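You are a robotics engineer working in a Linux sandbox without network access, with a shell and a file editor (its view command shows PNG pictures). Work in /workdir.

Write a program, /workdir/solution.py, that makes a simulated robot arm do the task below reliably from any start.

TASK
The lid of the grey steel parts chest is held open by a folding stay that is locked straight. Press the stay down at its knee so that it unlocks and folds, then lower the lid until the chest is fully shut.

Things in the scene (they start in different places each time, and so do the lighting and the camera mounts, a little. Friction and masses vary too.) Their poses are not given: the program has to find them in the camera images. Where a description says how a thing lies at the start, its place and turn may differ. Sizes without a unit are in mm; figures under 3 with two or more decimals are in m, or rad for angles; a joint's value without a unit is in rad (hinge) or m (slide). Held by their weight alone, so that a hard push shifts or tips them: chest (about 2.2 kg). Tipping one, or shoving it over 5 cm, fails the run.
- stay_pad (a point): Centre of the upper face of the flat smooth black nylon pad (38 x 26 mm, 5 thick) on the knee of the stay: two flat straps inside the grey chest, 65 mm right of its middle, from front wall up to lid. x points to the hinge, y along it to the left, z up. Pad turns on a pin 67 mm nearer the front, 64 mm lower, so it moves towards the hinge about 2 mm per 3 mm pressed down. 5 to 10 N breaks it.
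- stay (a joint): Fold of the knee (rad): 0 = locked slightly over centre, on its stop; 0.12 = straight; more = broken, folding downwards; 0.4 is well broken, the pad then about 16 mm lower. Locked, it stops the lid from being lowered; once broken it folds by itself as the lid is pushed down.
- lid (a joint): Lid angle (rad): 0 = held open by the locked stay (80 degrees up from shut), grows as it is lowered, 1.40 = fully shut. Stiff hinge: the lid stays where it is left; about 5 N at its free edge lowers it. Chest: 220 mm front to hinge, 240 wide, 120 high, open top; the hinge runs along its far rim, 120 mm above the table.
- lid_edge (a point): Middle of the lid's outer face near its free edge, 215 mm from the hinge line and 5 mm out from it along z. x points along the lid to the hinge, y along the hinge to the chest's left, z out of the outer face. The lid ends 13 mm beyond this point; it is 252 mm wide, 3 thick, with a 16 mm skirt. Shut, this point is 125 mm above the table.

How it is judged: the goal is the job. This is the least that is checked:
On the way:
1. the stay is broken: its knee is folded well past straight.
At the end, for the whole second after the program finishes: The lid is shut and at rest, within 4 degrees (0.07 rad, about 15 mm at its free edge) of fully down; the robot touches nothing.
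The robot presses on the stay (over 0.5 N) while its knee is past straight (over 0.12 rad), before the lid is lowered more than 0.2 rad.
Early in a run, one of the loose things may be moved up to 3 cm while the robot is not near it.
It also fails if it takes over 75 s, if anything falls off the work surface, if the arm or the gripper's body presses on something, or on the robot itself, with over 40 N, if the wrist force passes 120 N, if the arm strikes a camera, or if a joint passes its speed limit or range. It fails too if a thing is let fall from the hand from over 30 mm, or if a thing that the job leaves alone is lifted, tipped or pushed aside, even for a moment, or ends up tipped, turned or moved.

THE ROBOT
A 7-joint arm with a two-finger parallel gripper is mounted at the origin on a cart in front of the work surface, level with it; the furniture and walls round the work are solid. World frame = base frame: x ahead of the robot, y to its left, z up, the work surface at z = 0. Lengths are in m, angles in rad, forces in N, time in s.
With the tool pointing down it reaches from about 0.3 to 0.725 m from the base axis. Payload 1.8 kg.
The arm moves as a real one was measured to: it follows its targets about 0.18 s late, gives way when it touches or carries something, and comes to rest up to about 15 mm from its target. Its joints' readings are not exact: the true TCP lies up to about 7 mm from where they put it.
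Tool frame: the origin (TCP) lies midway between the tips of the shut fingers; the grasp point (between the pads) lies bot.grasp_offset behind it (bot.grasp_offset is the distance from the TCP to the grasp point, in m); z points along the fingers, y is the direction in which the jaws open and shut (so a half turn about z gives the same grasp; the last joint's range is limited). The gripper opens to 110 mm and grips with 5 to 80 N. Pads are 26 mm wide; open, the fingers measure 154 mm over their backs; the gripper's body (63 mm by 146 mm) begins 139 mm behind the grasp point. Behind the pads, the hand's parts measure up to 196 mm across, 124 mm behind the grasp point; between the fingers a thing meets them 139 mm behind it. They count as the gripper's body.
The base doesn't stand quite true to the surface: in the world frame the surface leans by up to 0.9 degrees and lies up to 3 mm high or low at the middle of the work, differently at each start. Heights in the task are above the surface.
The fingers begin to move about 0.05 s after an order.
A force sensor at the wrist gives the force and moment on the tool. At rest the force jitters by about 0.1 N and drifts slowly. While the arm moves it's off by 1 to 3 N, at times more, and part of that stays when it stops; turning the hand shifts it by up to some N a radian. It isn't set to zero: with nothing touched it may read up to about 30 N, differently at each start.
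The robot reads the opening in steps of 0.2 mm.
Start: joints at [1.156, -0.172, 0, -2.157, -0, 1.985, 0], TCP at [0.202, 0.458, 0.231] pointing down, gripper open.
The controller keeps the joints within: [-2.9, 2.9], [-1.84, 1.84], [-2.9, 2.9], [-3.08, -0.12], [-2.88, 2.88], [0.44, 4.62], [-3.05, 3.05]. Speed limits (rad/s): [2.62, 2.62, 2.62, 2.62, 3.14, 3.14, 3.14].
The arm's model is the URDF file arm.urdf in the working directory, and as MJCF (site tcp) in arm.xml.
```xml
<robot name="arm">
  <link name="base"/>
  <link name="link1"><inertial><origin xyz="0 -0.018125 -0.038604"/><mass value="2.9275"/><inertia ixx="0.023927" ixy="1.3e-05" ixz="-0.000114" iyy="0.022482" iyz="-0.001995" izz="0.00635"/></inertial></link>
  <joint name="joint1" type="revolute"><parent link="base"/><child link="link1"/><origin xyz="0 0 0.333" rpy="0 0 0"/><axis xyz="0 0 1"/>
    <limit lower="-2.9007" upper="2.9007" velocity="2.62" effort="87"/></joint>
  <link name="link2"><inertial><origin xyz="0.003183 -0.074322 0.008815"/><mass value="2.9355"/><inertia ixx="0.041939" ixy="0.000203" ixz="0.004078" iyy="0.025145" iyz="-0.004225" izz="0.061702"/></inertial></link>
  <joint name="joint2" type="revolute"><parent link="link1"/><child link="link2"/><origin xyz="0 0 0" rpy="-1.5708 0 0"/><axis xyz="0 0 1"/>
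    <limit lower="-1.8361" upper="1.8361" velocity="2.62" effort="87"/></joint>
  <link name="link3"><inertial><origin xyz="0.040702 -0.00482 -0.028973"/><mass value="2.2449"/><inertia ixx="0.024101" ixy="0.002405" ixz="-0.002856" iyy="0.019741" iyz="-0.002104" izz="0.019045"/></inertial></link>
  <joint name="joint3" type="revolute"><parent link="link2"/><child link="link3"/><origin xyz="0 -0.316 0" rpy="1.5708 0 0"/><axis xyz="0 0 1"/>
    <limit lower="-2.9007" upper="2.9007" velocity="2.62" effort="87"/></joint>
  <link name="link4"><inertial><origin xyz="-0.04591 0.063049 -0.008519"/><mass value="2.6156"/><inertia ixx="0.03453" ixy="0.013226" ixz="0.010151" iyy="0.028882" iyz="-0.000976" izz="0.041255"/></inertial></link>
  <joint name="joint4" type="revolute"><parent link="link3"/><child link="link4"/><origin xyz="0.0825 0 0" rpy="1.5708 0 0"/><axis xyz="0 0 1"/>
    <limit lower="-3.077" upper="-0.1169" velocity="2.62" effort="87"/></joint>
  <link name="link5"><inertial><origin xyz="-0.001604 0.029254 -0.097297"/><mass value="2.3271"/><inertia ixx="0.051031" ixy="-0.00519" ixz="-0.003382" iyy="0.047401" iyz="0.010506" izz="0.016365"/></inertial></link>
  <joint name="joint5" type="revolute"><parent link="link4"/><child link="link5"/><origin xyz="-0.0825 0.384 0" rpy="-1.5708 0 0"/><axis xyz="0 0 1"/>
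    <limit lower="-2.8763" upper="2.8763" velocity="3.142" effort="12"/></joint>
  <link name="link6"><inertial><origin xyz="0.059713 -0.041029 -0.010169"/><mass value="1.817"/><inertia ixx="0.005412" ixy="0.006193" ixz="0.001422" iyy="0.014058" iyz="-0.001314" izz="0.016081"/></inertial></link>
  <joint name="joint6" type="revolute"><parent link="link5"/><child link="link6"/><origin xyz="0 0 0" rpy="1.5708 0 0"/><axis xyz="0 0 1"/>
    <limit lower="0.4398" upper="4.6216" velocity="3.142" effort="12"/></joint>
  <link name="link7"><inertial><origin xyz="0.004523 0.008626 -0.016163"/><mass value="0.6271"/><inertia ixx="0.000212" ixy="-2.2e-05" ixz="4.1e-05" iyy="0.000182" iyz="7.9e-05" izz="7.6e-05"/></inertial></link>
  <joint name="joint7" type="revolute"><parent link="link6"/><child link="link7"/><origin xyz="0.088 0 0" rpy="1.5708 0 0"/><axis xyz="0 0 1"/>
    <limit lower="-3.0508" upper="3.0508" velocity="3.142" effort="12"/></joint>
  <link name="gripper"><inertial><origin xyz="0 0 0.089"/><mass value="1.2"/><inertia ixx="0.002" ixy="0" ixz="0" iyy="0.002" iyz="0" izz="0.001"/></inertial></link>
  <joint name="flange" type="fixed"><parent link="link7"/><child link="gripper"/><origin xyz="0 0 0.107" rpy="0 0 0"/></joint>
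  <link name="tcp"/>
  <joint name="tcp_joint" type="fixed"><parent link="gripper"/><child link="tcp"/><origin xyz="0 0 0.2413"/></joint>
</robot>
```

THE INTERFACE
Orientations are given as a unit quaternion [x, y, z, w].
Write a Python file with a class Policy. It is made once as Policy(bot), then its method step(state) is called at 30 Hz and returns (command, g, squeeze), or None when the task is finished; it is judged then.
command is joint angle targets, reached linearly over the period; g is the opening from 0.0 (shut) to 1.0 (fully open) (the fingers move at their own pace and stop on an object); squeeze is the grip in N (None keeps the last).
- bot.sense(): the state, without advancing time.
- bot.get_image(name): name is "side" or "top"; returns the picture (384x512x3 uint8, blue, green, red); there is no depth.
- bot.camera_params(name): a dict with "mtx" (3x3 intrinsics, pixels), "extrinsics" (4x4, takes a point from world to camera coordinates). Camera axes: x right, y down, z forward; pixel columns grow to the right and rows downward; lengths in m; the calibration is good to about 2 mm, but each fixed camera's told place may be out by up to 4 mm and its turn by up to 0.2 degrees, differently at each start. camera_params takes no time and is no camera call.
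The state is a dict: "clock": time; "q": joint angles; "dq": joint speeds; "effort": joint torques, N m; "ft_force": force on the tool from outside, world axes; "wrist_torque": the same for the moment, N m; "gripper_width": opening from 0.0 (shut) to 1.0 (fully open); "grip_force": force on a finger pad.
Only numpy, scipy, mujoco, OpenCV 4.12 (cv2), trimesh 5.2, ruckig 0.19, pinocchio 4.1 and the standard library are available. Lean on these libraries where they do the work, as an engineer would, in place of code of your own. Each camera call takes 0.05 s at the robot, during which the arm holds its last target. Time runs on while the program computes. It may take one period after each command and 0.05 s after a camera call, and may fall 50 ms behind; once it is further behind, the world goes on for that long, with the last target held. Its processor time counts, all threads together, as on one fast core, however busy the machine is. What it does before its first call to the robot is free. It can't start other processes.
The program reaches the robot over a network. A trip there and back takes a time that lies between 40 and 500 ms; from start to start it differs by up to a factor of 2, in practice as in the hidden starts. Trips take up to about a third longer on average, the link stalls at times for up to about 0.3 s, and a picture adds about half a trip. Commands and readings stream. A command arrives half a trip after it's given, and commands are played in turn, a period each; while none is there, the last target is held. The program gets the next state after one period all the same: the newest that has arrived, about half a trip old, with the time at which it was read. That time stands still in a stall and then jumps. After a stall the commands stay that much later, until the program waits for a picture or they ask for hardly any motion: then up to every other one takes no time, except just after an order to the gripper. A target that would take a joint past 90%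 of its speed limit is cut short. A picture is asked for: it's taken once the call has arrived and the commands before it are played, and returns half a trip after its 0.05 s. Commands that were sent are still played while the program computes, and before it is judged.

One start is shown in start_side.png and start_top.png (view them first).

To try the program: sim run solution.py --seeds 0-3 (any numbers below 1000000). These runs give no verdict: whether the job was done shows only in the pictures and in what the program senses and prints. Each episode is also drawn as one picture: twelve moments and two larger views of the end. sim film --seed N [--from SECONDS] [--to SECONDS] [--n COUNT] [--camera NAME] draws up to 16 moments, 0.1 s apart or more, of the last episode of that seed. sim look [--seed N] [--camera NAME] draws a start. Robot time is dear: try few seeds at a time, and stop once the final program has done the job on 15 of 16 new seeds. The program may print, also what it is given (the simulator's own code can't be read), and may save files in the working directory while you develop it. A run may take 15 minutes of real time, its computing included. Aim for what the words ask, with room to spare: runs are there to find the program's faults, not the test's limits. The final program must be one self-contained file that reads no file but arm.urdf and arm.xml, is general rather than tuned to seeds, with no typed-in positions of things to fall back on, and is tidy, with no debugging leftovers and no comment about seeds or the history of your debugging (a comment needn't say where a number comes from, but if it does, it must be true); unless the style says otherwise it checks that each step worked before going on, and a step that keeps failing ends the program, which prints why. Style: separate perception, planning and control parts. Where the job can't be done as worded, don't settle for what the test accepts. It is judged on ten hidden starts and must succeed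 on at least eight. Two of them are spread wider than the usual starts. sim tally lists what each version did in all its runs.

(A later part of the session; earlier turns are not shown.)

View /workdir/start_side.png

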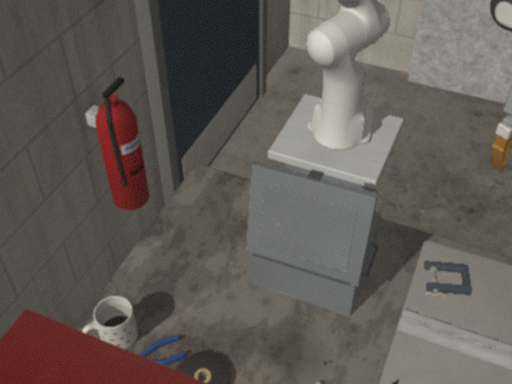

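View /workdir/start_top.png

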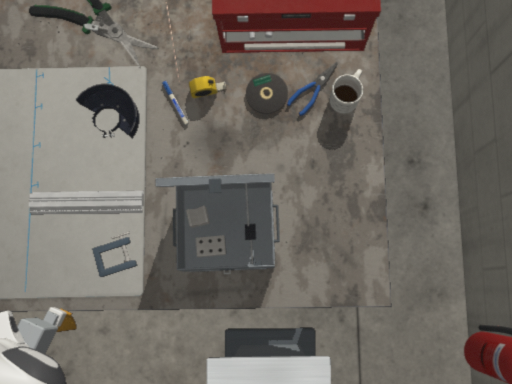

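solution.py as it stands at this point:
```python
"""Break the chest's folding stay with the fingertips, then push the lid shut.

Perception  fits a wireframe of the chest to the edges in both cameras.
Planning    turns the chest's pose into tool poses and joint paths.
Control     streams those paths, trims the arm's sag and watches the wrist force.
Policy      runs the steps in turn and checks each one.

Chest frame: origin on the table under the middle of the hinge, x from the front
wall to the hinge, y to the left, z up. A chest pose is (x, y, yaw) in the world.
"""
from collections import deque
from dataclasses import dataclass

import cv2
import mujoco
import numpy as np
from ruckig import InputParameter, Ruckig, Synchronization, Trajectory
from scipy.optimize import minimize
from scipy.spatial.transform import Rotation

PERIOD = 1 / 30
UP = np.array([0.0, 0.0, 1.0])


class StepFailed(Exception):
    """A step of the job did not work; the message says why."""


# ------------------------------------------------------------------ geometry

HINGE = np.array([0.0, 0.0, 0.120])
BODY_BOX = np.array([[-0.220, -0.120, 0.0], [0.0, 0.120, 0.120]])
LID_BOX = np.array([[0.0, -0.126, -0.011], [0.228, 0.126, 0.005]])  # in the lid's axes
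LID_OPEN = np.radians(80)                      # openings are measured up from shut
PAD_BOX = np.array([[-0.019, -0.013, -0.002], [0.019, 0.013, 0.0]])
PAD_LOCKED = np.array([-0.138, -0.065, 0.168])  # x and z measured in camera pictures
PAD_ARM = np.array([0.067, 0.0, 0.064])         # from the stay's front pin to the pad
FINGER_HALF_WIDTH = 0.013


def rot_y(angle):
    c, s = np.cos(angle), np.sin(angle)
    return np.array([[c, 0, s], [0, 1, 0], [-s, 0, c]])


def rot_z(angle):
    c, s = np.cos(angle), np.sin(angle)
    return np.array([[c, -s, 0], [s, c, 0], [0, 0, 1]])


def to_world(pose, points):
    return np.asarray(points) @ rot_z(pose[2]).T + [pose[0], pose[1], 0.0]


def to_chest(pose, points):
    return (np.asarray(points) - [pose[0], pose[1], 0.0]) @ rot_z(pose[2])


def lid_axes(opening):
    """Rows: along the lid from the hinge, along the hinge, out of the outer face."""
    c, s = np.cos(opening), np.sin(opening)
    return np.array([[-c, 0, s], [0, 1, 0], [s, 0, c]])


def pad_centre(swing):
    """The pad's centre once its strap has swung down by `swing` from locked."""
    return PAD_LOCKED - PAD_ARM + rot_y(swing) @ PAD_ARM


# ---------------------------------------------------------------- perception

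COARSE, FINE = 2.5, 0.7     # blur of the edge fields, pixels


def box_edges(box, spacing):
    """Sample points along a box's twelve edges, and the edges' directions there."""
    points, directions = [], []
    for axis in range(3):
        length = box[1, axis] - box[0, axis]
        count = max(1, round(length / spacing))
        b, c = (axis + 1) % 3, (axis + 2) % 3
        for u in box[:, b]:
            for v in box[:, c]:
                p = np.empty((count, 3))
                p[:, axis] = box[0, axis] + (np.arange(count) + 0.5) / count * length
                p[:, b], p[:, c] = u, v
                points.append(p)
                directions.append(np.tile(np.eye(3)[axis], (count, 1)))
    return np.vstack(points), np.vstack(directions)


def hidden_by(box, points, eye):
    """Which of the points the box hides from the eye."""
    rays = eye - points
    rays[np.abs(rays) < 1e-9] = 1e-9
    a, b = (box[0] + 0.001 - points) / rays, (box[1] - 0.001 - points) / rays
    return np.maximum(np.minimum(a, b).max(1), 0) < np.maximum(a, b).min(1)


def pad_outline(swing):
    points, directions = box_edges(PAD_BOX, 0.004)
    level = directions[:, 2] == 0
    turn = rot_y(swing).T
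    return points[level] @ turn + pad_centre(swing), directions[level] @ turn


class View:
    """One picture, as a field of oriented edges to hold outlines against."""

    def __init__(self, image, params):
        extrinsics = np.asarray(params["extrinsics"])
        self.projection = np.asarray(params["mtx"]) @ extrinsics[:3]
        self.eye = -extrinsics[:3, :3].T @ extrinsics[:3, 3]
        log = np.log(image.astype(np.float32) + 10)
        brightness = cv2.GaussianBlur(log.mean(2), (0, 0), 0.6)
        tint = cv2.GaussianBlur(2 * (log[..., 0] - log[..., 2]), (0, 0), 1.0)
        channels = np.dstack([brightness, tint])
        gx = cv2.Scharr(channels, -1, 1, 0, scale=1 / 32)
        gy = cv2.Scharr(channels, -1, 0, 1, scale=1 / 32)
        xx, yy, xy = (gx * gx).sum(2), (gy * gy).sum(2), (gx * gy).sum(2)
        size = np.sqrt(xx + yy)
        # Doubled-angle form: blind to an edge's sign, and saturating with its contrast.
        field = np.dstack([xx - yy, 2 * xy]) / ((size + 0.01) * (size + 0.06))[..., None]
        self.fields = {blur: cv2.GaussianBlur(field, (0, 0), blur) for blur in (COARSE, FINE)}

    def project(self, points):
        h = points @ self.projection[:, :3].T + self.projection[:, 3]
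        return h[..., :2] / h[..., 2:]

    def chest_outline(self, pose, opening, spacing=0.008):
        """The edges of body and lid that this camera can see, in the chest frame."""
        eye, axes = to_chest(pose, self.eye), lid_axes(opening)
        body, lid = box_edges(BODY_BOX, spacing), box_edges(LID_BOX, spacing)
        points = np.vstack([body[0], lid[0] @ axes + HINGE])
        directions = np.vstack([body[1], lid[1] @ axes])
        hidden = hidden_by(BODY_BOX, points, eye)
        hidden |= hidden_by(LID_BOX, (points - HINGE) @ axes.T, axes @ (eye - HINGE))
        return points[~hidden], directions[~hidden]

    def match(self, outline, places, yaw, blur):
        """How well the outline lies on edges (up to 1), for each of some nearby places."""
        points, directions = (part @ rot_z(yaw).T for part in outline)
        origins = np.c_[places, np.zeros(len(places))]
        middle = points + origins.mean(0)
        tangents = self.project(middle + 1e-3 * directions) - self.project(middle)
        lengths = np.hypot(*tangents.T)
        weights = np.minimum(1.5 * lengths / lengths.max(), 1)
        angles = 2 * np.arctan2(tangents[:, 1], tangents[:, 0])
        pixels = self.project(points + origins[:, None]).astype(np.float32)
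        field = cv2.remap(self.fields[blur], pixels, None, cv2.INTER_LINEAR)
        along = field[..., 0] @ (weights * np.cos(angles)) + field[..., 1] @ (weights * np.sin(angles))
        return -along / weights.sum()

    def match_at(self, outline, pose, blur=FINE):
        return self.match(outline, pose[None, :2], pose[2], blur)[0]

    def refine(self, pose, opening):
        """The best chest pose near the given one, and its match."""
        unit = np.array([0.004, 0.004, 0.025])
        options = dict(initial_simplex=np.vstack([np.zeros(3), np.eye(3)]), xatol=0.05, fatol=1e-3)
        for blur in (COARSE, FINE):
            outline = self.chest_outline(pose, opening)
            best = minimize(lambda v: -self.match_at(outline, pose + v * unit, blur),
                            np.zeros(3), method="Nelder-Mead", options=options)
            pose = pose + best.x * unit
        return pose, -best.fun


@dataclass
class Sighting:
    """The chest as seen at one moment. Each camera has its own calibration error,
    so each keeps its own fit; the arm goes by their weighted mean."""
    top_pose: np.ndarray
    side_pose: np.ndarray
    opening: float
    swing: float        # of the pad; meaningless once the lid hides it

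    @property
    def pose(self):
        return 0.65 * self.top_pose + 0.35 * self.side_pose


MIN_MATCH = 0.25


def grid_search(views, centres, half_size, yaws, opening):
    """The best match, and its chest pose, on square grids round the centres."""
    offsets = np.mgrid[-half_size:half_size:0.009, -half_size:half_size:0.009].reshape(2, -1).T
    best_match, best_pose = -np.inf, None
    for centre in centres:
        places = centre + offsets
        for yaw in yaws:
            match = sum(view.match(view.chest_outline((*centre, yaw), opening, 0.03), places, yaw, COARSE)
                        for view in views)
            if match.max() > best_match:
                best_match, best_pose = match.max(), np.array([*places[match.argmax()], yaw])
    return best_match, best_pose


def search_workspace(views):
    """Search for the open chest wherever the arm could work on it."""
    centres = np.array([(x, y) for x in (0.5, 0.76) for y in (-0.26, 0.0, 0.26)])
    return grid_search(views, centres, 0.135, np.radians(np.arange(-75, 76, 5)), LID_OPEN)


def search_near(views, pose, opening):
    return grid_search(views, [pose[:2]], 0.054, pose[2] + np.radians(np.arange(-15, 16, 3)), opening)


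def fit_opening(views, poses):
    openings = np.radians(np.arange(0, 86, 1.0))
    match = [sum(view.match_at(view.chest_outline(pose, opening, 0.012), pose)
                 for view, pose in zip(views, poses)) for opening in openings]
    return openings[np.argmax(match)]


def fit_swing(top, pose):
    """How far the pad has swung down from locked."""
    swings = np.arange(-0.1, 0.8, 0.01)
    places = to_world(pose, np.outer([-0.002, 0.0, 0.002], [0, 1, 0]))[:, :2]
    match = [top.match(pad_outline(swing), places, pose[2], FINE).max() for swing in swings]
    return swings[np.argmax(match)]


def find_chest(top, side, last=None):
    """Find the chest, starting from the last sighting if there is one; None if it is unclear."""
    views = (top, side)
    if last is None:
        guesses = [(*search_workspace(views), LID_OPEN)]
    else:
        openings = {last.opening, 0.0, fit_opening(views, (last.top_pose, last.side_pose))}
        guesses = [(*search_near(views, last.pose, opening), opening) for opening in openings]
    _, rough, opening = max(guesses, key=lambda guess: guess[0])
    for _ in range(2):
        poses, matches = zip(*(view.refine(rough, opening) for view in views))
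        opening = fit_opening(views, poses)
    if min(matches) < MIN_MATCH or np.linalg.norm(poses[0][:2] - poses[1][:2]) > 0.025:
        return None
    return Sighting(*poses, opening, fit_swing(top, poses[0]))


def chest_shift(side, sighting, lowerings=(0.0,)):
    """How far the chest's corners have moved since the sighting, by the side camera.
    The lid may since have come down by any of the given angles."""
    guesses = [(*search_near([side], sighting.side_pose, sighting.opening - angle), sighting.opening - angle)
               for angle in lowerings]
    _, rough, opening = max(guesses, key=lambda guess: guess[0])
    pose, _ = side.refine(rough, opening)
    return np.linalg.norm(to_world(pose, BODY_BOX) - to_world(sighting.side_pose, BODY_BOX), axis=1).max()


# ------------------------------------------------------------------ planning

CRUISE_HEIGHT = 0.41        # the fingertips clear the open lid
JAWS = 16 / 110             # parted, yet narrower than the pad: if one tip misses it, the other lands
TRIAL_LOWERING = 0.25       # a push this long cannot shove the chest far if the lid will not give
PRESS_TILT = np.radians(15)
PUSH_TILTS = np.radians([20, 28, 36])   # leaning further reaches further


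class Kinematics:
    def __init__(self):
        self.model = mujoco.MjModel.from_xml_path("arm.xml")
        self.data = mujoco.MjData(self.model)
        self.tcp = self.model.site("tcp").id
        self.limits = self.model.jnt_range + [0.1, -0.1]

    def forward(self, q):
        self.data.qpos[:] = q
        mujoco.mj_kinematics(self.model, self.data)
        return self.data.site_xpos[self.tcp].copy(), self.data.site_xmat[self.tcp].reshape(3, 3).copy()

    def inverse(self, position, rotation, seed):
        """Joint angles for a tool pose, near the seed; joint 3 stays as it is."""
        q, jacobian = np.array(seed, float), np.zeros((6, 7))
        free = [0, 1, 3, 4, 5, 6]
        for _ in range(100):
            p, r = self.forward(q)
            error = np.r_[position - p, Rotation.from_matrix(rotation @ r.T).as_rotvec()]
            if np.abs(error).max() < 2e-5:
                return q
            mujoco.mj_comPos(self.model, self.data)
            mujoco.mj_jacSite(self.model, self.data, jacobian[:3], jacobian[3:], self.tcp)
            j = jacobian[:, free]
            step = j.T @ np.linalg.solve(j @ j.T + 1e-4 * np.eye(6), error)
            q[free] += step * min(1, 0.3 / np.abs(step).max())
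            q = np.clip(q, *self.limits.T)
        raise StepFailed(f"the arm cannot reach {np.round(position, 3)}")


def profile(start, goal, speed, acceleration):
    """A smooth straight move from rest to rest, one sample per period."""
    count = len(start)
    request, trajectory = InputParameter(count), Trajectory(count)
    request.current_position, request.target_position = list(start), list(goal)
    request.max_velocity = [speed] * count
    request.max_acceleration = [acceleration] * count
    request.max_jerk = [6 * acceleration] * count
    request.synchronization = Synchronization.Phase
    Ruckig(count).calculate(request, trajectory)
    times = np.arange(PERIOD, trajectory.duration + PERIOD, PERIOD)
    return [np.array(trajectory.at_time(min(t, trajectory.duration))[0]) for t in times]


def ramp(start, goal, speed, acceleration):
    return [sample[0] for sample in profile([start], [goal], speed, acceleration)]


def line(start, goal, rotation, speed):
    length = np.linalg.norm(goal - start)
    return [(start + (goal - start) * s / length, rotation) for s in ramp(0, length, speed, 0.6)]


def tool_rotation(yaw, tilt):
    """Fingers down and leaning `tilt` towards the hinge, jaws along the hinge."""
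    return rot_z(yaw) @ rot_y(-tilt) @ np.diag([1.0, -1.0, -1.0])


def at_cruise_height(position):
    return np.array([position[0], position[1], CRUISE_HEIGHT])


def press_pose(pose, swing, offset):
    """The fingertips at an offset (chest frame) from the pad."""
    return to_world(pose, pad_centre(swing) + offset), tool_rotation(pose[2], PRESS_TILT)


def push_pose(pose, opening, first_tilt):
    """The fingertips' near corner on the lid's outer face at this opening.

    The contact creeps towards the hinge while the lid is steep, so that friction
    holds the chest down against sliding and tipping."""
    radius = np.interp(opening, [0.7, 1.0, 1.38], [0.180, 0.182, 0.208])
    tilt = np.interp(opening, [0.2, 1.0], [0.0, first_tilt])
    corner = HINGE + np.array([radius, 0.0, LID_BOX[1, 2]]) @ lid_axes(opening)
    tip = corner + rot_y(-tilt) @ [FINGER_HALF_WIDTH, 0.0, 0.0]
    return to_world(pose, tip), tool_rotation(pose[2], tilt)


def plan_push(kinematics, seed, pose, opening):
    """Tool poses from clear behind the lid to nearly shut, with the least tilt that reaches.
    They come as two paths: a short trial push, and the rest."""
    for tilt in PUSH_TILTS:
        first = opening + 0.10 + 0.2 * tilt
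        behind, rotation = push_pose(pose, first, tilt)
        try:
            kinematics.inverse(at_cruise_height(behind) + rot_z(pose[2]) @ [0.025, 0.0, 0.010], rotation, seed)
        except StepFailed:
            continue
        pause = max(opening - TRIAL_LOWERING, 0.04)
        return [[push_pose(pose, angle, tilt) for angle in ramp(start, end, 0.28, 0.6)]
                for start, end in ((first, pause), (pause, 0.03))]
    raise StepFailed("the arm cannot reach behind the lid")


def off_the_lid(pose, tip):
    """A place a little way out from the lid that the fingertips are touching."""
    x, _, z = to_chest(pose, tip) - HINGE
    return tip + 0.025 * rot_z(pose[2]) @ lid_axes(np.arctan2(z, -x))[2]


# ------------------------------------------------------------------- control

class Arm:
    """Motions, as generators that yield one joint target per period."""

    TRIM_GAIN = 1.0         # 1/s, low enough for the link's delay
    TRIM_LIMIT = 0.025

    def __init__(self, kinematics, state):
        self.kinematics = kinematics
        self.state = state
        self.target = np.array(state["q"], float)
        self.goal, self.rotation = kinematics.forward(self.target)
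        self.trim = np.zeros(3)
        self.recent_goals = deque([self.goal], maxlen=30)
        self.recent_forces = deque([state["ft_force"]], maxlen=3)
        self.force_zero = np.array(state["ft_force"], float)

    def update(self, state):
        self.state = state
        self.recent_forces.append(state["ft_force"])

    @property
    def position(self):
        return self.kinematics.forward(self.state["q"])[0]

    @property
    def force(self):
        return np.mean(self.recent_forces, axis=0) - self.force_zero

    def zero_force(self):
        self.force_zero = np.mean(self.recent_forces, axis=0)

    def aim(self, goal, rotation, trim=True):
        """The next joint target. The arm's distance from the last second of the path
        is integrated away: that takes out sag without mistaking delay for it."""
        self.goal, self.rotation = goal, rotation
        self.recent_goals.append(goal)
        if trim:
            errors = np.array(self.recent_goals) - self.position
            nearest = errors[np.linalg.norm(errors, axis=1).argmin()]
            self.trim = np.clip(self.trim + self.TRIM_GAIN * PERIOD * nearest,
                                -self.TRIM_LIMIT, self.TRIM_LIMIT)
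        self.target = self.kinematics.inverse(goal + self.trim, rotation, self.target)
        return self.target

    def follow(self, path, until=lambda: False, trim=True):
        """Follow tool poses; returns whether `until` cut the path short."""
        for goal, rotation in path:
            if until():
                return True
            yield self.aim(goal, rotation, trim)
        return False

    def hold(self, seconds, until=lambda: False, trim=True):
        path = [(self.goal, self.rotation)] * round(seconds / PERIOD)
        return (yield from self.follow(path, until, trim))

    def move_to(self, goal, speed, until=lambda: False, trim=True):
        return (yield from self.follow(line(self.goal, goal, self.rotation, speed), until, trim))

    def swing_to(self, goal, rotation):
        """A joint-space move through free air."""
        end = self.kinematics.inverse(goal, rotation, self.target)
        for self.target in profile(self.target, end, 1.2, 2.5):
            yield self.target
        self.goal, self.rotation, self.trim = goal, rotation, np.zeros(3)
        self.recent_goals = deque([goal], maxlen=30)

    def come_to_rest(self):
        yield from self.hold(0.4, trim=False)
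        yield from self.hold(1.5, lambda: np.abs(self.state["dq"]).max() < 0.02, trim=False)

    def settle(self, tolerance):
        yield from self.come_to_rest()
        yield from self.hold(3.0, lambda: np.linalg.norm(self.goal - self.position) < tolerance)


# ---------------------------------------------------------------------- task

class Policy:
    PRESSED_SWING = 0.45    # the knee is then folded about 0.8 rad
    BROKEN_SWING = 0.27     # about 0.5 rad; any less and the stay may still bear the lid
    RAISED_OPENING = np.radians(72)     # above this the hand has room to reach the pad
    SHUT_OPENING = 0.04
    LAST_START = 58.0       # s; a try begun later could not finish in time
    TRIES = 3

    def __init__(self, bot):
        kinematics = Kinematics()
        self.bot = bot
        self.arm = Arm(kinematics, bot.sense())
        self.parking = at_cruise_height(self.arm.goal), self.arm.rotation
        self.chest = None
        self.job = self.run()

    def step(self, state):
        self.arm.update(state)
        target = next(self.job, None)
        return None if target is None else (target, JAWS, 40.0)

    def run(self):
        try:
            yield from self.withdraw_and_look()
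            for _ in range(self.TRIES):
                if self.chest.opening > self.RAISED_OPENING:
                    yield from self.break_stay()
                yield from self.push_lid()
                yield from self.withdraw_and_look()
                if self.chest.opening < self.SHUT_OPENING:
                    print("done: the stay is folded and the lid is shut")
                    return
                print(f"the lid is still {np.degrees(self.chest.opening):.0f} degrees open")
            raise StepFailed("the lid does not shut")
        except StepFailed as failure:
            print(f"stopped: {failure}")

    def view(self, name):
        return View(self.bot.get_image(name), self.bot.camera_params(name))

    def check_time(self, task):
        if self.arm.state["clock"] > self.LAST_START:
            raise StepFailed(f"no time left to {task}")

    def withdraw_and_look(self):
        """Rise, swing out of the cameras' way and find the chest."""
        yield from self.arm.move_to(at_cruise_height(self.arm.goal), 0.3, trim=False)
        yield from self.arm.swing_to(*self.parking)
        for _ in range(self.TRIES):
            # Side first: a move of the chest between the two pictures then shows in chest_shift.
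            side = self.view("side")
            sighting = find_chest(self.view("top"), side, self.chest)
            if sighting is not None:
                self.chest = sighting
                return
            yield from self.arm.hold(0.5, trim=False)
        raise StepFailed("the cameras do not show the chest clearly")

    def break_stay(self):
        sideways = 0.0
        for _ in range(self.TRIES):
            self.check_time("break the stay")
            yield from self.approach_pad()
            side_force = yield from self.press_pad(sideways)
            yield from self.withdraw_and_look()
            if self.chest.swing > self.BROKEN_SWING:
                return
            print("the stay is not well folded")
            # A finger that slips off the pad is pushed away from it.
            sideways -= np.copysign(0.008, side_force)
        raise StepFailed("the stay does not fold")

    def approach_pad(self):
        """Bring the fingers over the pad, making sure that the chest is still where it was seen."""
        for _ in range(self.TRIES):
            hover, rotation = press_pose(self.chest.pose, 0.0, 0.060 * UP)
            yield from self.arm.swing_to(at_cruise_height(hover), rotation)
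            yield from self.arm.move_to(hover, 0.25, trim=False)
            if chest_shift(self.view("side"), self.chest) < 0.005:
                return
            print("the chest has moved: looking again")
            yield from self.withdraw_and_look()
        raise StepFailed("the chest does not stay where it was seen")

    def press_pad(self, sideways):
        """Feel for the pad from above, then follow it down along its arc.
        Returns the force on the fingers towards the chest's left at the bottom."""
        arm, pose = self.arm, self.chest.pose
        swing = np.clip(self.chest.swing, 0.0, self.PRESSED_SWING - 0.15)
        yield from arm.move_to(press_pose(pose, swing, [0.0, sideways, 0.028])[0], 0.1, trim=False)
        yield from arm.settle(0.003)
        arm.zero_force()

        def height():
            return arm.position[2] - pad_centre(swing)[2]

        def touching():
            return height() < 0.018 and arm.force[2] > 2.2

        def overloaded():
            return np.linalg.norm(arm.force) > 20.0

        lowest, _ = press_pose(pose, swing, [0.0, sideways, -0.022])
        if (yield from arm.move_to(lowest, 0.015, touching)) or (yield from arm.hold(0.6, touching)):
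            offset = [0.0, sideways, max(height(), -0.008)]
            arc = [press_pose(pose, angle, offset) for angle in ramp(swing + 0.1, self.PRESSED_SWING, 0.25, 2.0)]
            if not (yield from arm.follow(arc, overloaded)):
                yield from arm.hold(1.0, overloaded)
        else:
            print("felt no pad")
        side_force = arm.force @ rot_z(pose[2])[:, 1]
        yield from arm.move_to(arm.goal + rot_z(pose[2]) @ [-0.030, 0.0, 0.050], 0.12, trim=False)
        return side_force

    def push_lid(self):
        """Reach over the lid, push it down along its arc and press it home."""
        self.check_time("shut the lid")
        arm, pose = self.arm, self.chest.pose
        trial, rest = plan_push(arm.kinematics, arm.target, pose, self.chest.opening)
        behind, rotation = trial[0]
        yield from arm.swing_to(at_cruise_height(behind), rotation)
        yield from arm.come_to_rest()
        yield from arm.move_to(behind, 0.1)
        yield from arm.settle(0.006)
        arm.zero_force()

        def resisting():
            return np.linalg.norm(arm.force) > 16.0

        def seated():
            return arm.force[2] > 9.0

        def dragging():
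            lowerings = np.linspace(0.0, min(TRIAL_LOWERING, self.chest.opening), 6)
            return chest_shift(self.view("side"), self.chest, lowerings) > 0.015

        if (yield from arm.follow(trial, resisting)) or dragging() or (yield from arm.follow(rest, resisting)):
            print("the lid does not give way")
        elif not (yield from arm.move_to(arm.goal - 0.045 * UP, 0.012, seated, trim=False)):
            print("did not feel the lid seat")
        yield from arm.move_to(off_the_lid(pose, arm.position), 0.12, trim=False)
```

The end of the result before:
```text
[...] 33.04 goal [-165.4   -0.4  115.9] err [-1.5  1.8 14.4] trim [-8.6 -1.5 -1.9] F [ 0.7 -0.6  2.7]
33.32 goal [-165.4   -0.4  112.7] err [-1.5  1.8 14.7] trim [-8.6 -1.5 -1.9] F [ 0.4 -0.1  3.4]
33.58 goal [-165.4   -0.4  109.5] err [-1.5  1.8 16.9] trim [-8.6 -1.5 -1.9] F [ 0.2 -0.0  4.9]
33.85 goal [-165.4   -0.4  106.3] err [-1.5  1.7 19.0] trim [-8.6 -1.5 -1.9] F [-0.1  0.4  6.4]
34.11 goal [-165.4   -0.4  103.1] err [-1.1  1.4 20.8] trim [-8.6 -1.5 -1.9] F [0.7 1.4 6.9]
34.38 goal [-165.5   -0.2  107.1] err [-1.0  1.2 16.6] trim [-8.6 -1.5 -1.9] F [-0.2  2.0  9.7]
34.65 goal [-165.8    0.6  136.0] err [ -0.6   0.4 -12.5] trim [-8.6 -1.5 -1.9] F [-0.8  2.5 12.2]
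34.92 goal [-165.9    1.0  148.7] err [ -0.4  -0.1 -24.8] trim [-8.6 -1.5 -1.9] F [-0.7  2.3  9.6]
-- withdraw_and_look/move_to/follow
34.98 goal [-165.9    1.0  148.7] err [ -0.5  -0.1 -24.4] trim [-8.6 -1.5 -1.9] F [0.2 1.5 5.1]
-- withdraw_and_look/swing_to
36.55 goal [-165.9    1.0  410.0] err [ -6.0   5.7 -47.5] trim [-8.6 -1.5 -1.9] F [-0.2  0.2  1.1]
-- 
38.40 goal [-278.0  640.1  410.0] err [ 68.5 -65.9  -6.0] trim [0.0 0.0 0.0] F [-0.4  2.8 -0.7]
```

```bash
cd /workdir; cat dbg.py > fault_a.py; cat >> fault_a.py <<'E'
_fc=find_chest
def find_chest(t,s,last=None):
    c=_fc(t,s,last)
    if last is None:
        d=np.array([0.024,0.018,0.05]); c.top_pose=c.top_pose+d; c.side_pose=c.side_pose+d
    return c
E
cat dbg.py > fault_b.py; cat >> fault_b.py <<'E'
_bs=_Base.break_stay
def _skip(s):
    if not hasattr(s,'skipped'): s.skipped=1; return
    yield from _bs(s)
_Base.break_stay=_skip
E
sim run fault_a.py --seeds 1 | grep -v drawn; sim run fault_b.py --seeds 103,4
```

```text
seed 1: ran (42.96 s, 2.42 s of it while the program computed)
  peaks (forces smoothed over 0.04 s; joint_speed as a share of its limit): {'wrist_N': 10.65, 'joint_speed': 0.46}
  printed:
    t=1.2 [0.7198 0.1458 0.1721] [0.7239 0.141  0.1778] open 80.0 swing -0.01
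    shift 32.7
    the chest has moved: looking again
    t=9.3 [0.6957 0.1278 0.1221] [0.6998 0.1229 0.1284] open 80.0 swing -0.01
    shift 0.6
    t=23.4 [0.6956 0.1278 0.1209] [0.6991 0.123  0.1284] open 76.0 swing 0.36
    shift 2.0
    done: the stay is folded and the lid is shut
    t=40.6 [0.696  0.1281 0.1267] [0.6977 0.1238 0.1307] open 0.0 swing 0.75
    log 719_145
1 run
seed 103: ran (53.33 s, 2.55 s of it while the program computed)
  peaks (forces smoothed over 0.04 s; joint_speed as a share of its limit): {'wrist_N': 13.1, 'joint_speed': 0.46}
  printed:
    t=1.1 [ 0.6279 -0.0936  0.2461] [ 0.6251 -0.0987  0.2445] open 80.0 swing 0.01
    shift 16.2
    the lid does not give way
    the lid is still 80 degrees open
    t=13.9 [ 0.6115 -0.0993  0.2388] [ 0.6089 -0.1041  0.2371] open 80.0 swing 0.02
    shift 0.3
    t=31.0 [ 0.6115 -0.1002  0.2329] [ 0.6089 -0.1047  0.2318] open 77.0 swing 0.41
    shift 1.3
    done: the stay is folded and the lid is shut
    t=50.5 [ 0.6149 -0.0988  0.2412] [ 0.61   -0.1041  0.2471] open 0.0 swing 0.15
    log 627_-93
seed 4: ran (49.07 s, 2.45 s of it while the program computed)
  peaks (forces smoothed over 0.04 s; joint_speed as a share of its limit): {'wrist_N': 14.22, 'joint_speed': 0.47}
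  printed:
    t=1.2 [ 0.7064 -0.1095 -0.4182] [ 0.713  -0.1119 -0.416 ] open 80.0 swing 0.01
    shift 21.6
    the lid does not give way
    the lid is still 80 degrees open
    t=13.9 [ 0.687  -0.1013 -0.4301] [ 0.6932 -0.1035 -0.4287] open 80.0 swing -0.00
    shift 0.4
    t=28.9 [ 0.6867 -0.1011 -0.4308] [ 0.6929 -0.1034 -0.4289] open 76.0 swing 0.41
    shift 2.0
    done: the stay is folded and the lid is shut
    t=46.7 [ 0.6886 -0.1011 -0.4297] [ 0.6915 -0.1049 -0.4267] open 0.0 swing -0.09
    log 706_-109
seed 4 drawn, picture: /workdir/pics/film_31_4.png
seed 103 drawn, picture: /workdir/pics/film_31_103.png
2 run
```

```bash
cd /workdir; sed -i 's/self.chest, lowerings) > 0.015/self.chest, lowerings) > 0.009/' solution.py; sed -n '1,62p;150,345p' solution.py; sim run solution.py --seeds 200-207
```

```text
"""Break the chest's folding stay with the fingertips, then push the lid shut.

Perception  fits a wireframe of the chest to the edges in both cameras.
Planning    turns the chest's pose into tool poses and joint paths.
Control     streams those paths, trims the arm's sag and watches the wrist force.
Policy      runs the steps in turn and checks each one.

Chest frame: origin on the table under the middle of the hinge, x from the front
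wall to the hinge, y to the left, z up. A chest pose is (x, y, yaw) in the world.
"""
from collections import deque
from dataclasses import dataclass

import cv2
import mujoco
import numpy as np
from ruckig import InputParameter, Ruckig, Synchronization, Trajectory
from scipy.optimize import minimize
from scipy.spatial.transform import Rotation

PERIOD = 1 / 30
UP = np.array([0.0, 0.0, 1.0])


class StepFailed(Exception):
    """A step of the job did not work; the message says why."""


# ------------------------------------------------------------------ geometry

HINGE = np.array([0.0, 0.0, 0.120])
BODY_BOX = np.array([[-0.220, -0.120, 0.0], [0.0, 0.120, 0.120]])
LID_BOX = np.array([[0.0, -0.126, -0.011], [0.228, 0.126, 0.005]])  # in the lid's axes
LID_OPEN = np.radians(80)                      # openings are measured up from shut
PAD_BOX = np.array([[-0.019, -0.013, -0.002], [0.019, 0.013, 0.0]])
PAD_LOCKED = np.array([-0.138, -0.065, 0.168])  # x and z measured in camera pictures
PAD_ARM = np.array([0.067, 0.0, 0.064])         # from the stay's front pin to the pad
FINGER_HALF_WIDTH = 0.013


def rot_y(angle):
    c, s = np.cos(angle), np.sin(angle)
    return np.array([[c, 0, s], [0, 1, 0], [-s, 0, c]])


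def rot_z(angle):
    c, s = np.cos(angle), np.sin(angle)
    return np.array([[c, -s, 0], [s, c, 0], [0, 0, 1]])


def to_world(pose, points):
    return np.asarray(points) @ rot_z(pose[2]).T + [pose[0], pose[1], 0.0]


def to_chest(pose, points):
    return (np.asarray(points) - [pose[0], pose[1], 0.0]) @ rot_z(pose[2])


def lid_axes(opening):
    """Rows: along the lid from the hinge, along the hinge, out of the outer face."""
    c, s = np.cos(opening), np.sin(opening)
    return np.array([[-c, 0, s], [0, 1, 0], [s, 0, c]])
        field = cv2.remap(self.fields[blur], pixels, None, cv2.INTER_LINEAR)
        along = field[..., 0] @ (weights * np.cos(angles)) + field[..., 1] @ (weights * np.sin(angles))
        return -along / weights.sum()

    def match_at(self, outline, pose, blur=FINE):
        return self.match(outline, pose[None, :2], pose[2], blur)[0]

    def refine(self, pose, opening):
        """The best chest pose near the given one, and its match."""
        unit = np.array([0.004, 0.004, 0.025])
        options = dict(initial_simplex=np.vstack([np.zeros(3), np.eye(3)]), xatol=0.05, fatol=1e-3)
        for blur in (COARSE, FINE):
            outline = self.chest_outline(pose, opening)
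            best = minimize(lambda v: -self.match_at(outline, pose + v * unit, blur),
                            np.zeros(3), method="Nelder-Mead", options=options)
            pose = pose + best.x * unit
        return pose, -best.fun


@dataclass
class Sighting:
    """The chest as seen at one moment. Each camera has its own calibration error,
    so each keeps its own fit; the arm goes by their weighted mean."""
    top_pose: np.ndarray
    side_pose: np.ndarray
    opening: float
    swing: float        # of the pad; meaningless once the lid hides it

    @property
    def pose(self):
        return 0.65 * self.top_pose + 0.35 * self.side_pose


MIN_MATCH = 0.25


def grid_search(views, centres, half_size, yaws, opening):
    """The best match, and its chest pose, on square grids round the centres."""
    offsets = np.mgrid[-half_size:half_size:0.009, -half_size:half_size:0.009].reshape(2, -1).T
    best_match, best_pose = -np.inf, None
    for centre in centres:
        places = centre + offsets
        for yaw in yaws:
            match = sum(view.match(view.chest_outline((*centre, yaw), opening, 0.03), places, yaw, COARSE)
                        for view in views)
            if match.max() > best_match:
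                best_match, best_pose = match.max(), np.array([*places[match.argmax()], yaw])
    return best_match, best_pose


def search_workspace(views):
    """Search for the open chest wherever the arm could work on it."""
    centres = np.array([(x, y) for x in (0.5, 0.76) for y in (-0.26, 0.0, 0.26)])
    return grid_search(views, centres, 0.135, np.radians(np.arange(-75, 76, 5)), LID_OPEN)


def search_near(views, pose, opening):
    return grid_search(views, [pose[:2]], 0.054, pose[2] + np.radians(np.arange(-15, 16, 3)), opening)


def fit_opening(views, poses):
    openings = np.radians(np.arange(0, 86, 1.0))
    match = [sum(view.match_at(view.chest_outline(pose, opening, 0.012), pose)
                 for view, pose in zip(views, poses)) for opening in openings]
    return openings[np.argmax(match)]


def fit_swing(top, pose):
    """How far the pad has swung down from locked."""
    swings = np.arange(-0.1, 0.8, 0.01)
    places = to_world(pose, np.outer([-0.002, 0.0, 0.002], [0, 1, 0]))[:, :2]
    match = [top.match(pad_outline(swing), places, pose[2], FINE).max() for swing in swings]
    return swings[np.argmax(match)]


def find_chest(top, side, last=None):
    """Find the chest, starting from the last sighting if there is one; None if it is unclear."""
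    views = (top, side)
    if last is None:
        guesses = [(*search_workspace(views), LID_OPEN)]
    else:
        openings = {last.opening, 0.0, fit_opening(views, (last.top_pose, last.side_pose))}
        guesses = [(*search_near(views, last.pose, opening), opening) for opening in openings]
    _, rough, opening = max(guesses, key=lambda guess: guess[0])
    for _ in range(2):
        poses, matches = zip(*(view.refine(rough, opening) for view in views))
        opening = fit_opening(views, poses)
    if min(matches) < MIN_MATCH or np.linalg.norm(poses[0][:2] - poses[1][:2]) > 0.025:
        return None
    return Sighting(*poses, opening, fit_swing(top, poses[0]))


def chest_shift(side, sighting, lowerings=(0.0,)):
    """How far the chest's corners have moved since the sighting, by the side camera.
    The lid may since have come down by any of the given angles."""
    guesses = [(*search_near([side], sighting.side_pose, sighting.opening - angle), sighting.opening - angle)
               for angle in lowerings]
    _, rough, opening = max(guesses, key=lambda guess: guess[0])
    pose, _ = side.refine(rough, opening)
    return np.linalg.norm(to_world(pose, BODY_BOX) - to_world(sighting.side_pose, BODY_BOX), axis=1).max()


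# ------------------------------------------------------------------ planning

CRUISE_HEIGHT = 0.41        # the fingertips clear the open lid
JAWS = 16 / 110             # parted, yet narrower than the pad: if one tip misses it, the other lands
TRIAL_LOWERING = 0.25       # a push this long cannot shove the chest far if the lid will not give
PRESS_TILT = np.radians(15)
PUSH_TILTS = np.radians([20, 28, 36])   # leaning further reaches further


class Kinematics:
    def __init__(self):
        self.model = mujoco.MjModel.from_xml_path("arm.xml")
        self.data = mujoco.MjData(self.model)
        self.tcp = self.model.site("tcp").id
        self.limits = self.model.jnt_range + [0.1, -0.1]

    def forward(self, q):
        self.data.qpos[:] = q
        mujoco.mj_kinematics(self.model, self.data)
        return self.data.site_xpos[self.tcp].copy(), self.data.site_xmat[self.tcp].reshape(3, 3).copy()

    def inverse(self, position, rotation, seed):
        """Joint angles for a tool pose, near the seed; joint 3 stays as it is."""
        q, jacobian = np.array(seed, float), np.zeros((6, 7))
        free = [0, 1, 3, 4, 5, 6]
        for _ in range(100):
            p, r = self.forward(q)
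            error = np.r_[position - p, Rotation.from_matrix(rotation @ r.T).as_rotvec()]
            if np.abs(error).max() < 2e-5:
                return q
            mujoco.mj_comPos(self.model, self.data)
            mujoco.mj_jacSite(self.model, self.data, jacobian[:3], jacobian[3:], self.tcp)
            j = jacobian[:, free]
            step = j.T @ np.linalg.solve(j @ j.T + 1e-4 * np.eye(6), error)
            q[free] += step * min(1, 0.3 / np.abs(step).max())
            q = np.clip(q, *self.limits.T)
        raise StepFailed(f"the arm cannot reach {np.round(position, 3)}")


def profile(start, goal, speed, acceleration):
    """A smooth straight move from rest to rest, one sample per period."""
    count = len(start)
    request, trajectory = InputParameter(count), Trajectory(count)
    request.current_position, request.target_position = list(start), list(goal)
    request.max_velocity = [speed] * count
    request.max_acceleration = [acceleration] * count
    request.max_jerk = [6 * acceleration] * count
    request.synchronization = Synchronization.Phase
    Ruckig(count).calculate(request, trajectory)
    times = np.arange(PERIOD, trajectory.duration + PERIOD, PERIOD)
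    return [np.array(trajectory.at_time(min(t, trajectory.duration))[0]) for t in times]


def ramp(start, goal, speed, acceleration):
    return [sample[0] for sample in profile([start], [goal], speed, acceleration)]


def line(start, goal, rotation, speed):
    length = np.linalg.norm(goal - start)
    return [(start + (goal - start) * s / length, rotation) for s in ramp(0, length, speed, 0.6)]


def tool_rotation(yaw, tilt):
    """Fingers down and leaning `tilt` towards the hinge, jaws along the hinge."""
    return rot_z(yaw) @ rot_y(-tilt) @ np.diag([1.0, -1.0, -1.0])


def at_cruise_height(position):
    return np.array([position[0], position[1], CRUISE_HEIGHT])


def press_pose(pose, swing, offset):
    """The fingertips at an offset (chest frame) from the pad."""
    return to_world(pose, pad_centre(swing) + offset), tool_rotation(pose[2], PRESS_TILT)


def push_pose(pose, opening, first_tilt):
    """The fingertips' near corner on the lid's outer face at this opening.

    The contact creeps towards the hinge while the lid is steep, so that friction
    holds the chest down against sliding and tipping."""
    radius = np.interp(opening, [0.7, 1.0, 1.38], [0.180, 0.182, 0.208])
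    tilt = np.interp(opening, [0.2, 1.0], [0.0, first_tilt])
    corner = HINGE + np.array([radius, 0.0, LID_BOX[1, 2]]) @ lid_axes(opening)
    tip = corner + rot_y(-tilt) @ [FINGER_HALF_WIDTH, 0.0, 0.0]
    return to_world(pose, tip), tool_rotation(pose[2], tilt)


def plan_push(kinematics, seed, pose, opening):
    """Tool poses from clear behind the lid to nearly shut, with the least tilt that reaches.
    They come as two paths: a short trial push, and the rest."""
    for tilt in PUSH_TILTS:
        first = opening + 0.10 + 0.2 * tilt
        behind, rotation = push_pose(pose, first, tilt)
seed 200: ran (38.74 s, 2.09 s of it while the program computed)
  peaks (forces smoothed over 0.04 s; joint_speed as a share of its limit): {'wrist_N': 13.54, 'joint_speed': 0.46}
  printed:
    done: the stay is folded and the lid is shut
seed 201: ran (40.95 s, 2.26 s of it while the program computed)
  peaks (forces smoothed over 0.04 s; joint_speed as a share of its limit): {'wrist_N': 13.55, 'joint_speed': 0.46}
  printed:
    done: the stay is folded and the lid is shut
seed 202: ran (40.84 s, 2.05 s of it while the program computed)
  peaks (forces smoothed over 0.04 s; joint_speed as a share of its limit): {'wrist_N': 13.8, 'joint_speed': 0.46}
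  printed:
    done: the stay is folded and the lid is shut
seed 203: ran (36.55 s, 2.19 s of it while the program computed)
  peaks (forces smoothed over 0.04 s; joint_speed as a share of its limit): {'wrist_N': 10.6, 'joint_speed': 0.46}
  printed:
    done: the stay is folded and the lid is shut
seed 204: ran (38.25 s, 1.98 s of it while the program computed)
  peaks (forces smoothed over 0.04 s; joint_speed as a share of its limit): {'wrist_N': 13.73, 'joint_speed': 0.46}
  printed:
    done: the stay is folded and the lid is shut
seed 205: ran (39.68 s, 2.08 s of it while the program computed)
  peaks (forces smoothed over 0.04 s; joint_speed as a share of its limit): {'wrist_N': 12.61, 'joint_speed': 0.46}
  printed:
    done: the stay is folded and the lid is shut
seed 206: ran (38.4 s, 2.02 s of it while the program computed)
  peaks (forces smoothed over 0.04 s; joint_speed as a share of its limit): {'wrist_N': 11.91, 'joint_speed': 0.46}
  printed:
    done: the stay is folded and the lid is shut
seed 207: ran (37.21 s, 2.03 s of it while the program computed)
  peaks (forces smoothed over 0.04 s; joint_speed as a share of its limit): {'wrist_N': 12.74, 'joint_speed': 0.46}
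  printed:
    done: the stay is folded and the lid is shut
seed 200 drawn, picture: /workdir/pics/film_39_200.png
seed 201 drawn, picture: /workdir/pics/film_39_201.png
seed 202 drawn, picture: /workdir/pics/film_39_202.png
seed 203 drawn, picture: /workdir/pics/film_39_203.png
seed 204 drawn, picture: /workdir/pics/film_39_204.png
seed 205 drawn, picture: /workdir/pics/film_39_205.png
seed 206 drawn, picture: /workdir/pics/film_39_206.png
seed 207 drawn, picture: /workdir/pics/film_39_207.png
8 run
```

```bash
cd /workdir; sim run solution.py --seeds 208-215 | grep -v drawn; cat > m.py <<'E'
import cv2,glob,numpy as np
T=[]
for s in range(200,216):
    im=cv2.imread(glob.glob(f'pics/film_*_{s}.png')[0]);a=im[:225,:300];b=cv2.resize(im[675:,600:],(300,225),interpolation=cv2.INTER_AREA)
    t=np.hstack([a[50:,50:250],b[50:,50:250]]);t=cv2.resize(t,None,fx=1.28,fy=1.28,interpolation=cv2.INTER_CUBIC)
    e=cv2.resize(im[675+100:675+450,700:1100],(256,224),interpolation=cv2.INTER_AREA);t[:224,256:]=e
    cv2.putText(t,str(s),(4,16),0,.6,(0,255,255),2);T.append(t)
cv2.imwrite('pics/m.png',np.vstack([np.hstack(T[i:i+4]) for i in range(0,16,4)]))
E
python3 m.py; sim tally
```

View /workdir/pics/m.png

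```text
seed 208: ran (37.72 s, 1.96 s of it while the program computed)
  peaks (forces smoothed over 0.04 s; joint_speed as a share of its limit): {'wrist_N': 13.19, 'joint_speed': 0.46}
  printed:
    done: the stay is folded and the lid is shut
seed 209: ran (39.28 s, 1.98 s of it while the program computed)
  peaks (forces smoothed over 0.04 s; joint_speed as a share of its limit): {'wrist_N': 12.85, 'joint_speed': 0.46}
  printed:
    done: the stay is folded and the lid is shut
seed 210: ran (38.28 s, 2.07 s of it while the program computed)
  peaks (forces smoothed over 0.04 s; joint_speed as a share of its limit): {'wrist_N': 12.71, 'joint_speed': 0.46}
  printed:
    done: the stay is folded and the lid is shut
seed 211: ran (38.42 s, 1.97 s of it while the program computed)
  peaks (forces smoothed over 0.04 s; joint_speed as a share of its limit): {'wrist_N': 12.8, 'joint_speed': 0.46}
  printed:
    done: the stay is folded and the lid is shut
seed 212: ran (37.54 s, 1.85 s of it while the program computed)
  peaks (forces smoothed over 0.04 s; joint_speed as a share of its limit): {'wrist_N': 12.2, 'joint_speed': 0.46}
  printed:
    done: the stay is folded and the lid is shut
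seed 213: ran (37.28 s, 1.96 s of it while the program computed)
  peaks (forces smoothed over 0.04 s; joint_speed as a share of its limit): {'wrist_N': 12.77, 'joint_speed': 0.46}
  printed:
    done: the stay is folded and the lid is shut
seed 214: ran (39.71 s, 2.11 s of it while the program computed)
  peaks (forces smoothed over 0.04 s; joint_speed as a share of its limit): {'wrist_N': 11.78, 'joint_speed': 0.46}
  printed:
    done: the stay is folded and the lid is shut
seed 215: ran (38.14 s, 1.93 s of it while the program computed)
  peaks (forces smoothed over 0.04 s; joint_speed as a share of its limit): {'wrist_N': 12.52, 'joint_speed': 0.46}
  printed:
    done: the stay is folded and the lid is shut
8 run
version 1, capture.py: 12 runs, on seeds 0-11; peak wrist force 0 N, highest fall 0 mm, largest shift of a thing to be left alone 0 mm
version 2, dbg.py: 1 runs, on seeds 0; peak wrist force 16 N, highest fall 0 mm, largest shift of a thing to be left alone 1 mm
version 3, dbg.py: 4 runs, on seeds 1-4; peak wrist force 13 N, highest fall 0 mm, largest shift of a thing to be left alone 1 mm
version 4, dbg.py: 8 runs, on seeds 100-107; peak wrist force 14 N, highest fall 0 mm, largest shift of a thing to be left alone 190 mm
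version 5, dbg.py: 3 runs, on seeds 2,103-104; peak wrist force 13 N, highest fall 0 mm, largest shift of a thing to be left alone 1 mm
version 6, fault_a.py: 1 runs, on seeds 1; peak wrist force 11 N, highest fall 0 mm, largest shift of a thing to be left alone 1 mm
version 7, fault_b.py: 2 runs, on seeds 4,103; peak wrist force 14 N, highest fall 0 mm, largest shift of a thing to be left alone 20 mm
version 8, solution.py as it stands: 16 runs, on seeds 200-215; peak wrist force 14 N, highest fall 0 mm, largest shift of a thing to be left alone 1 mm
```

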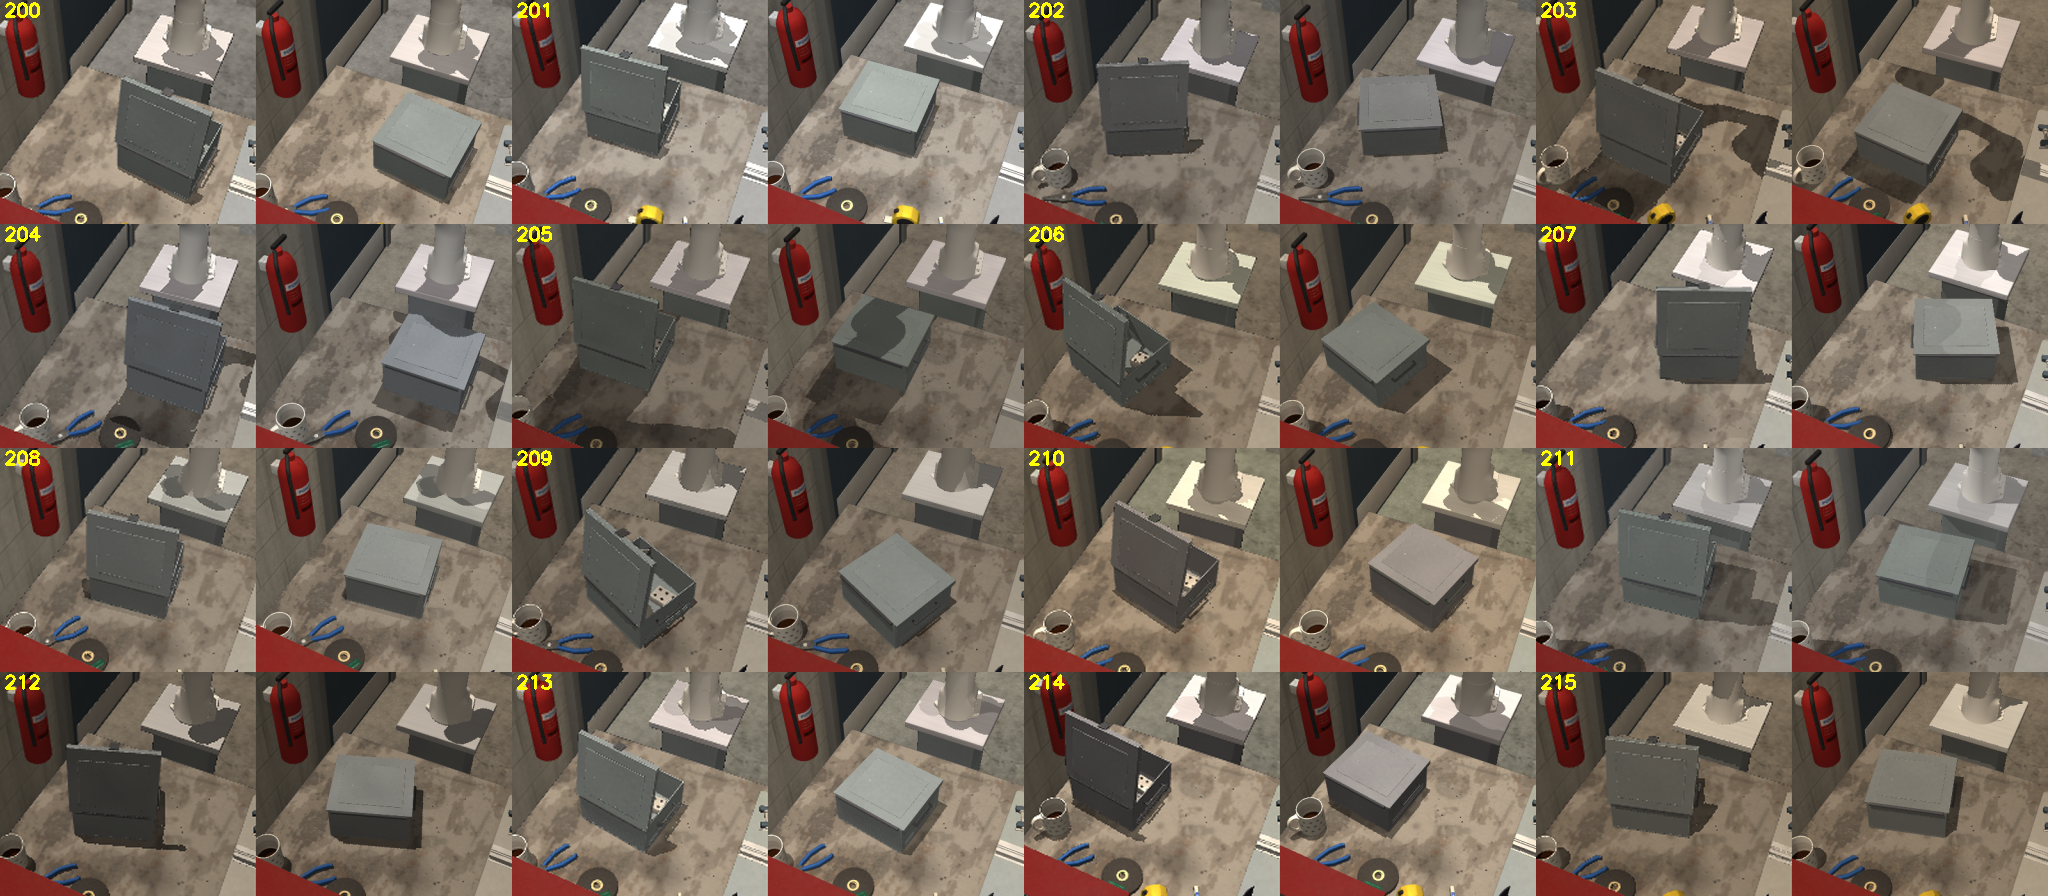

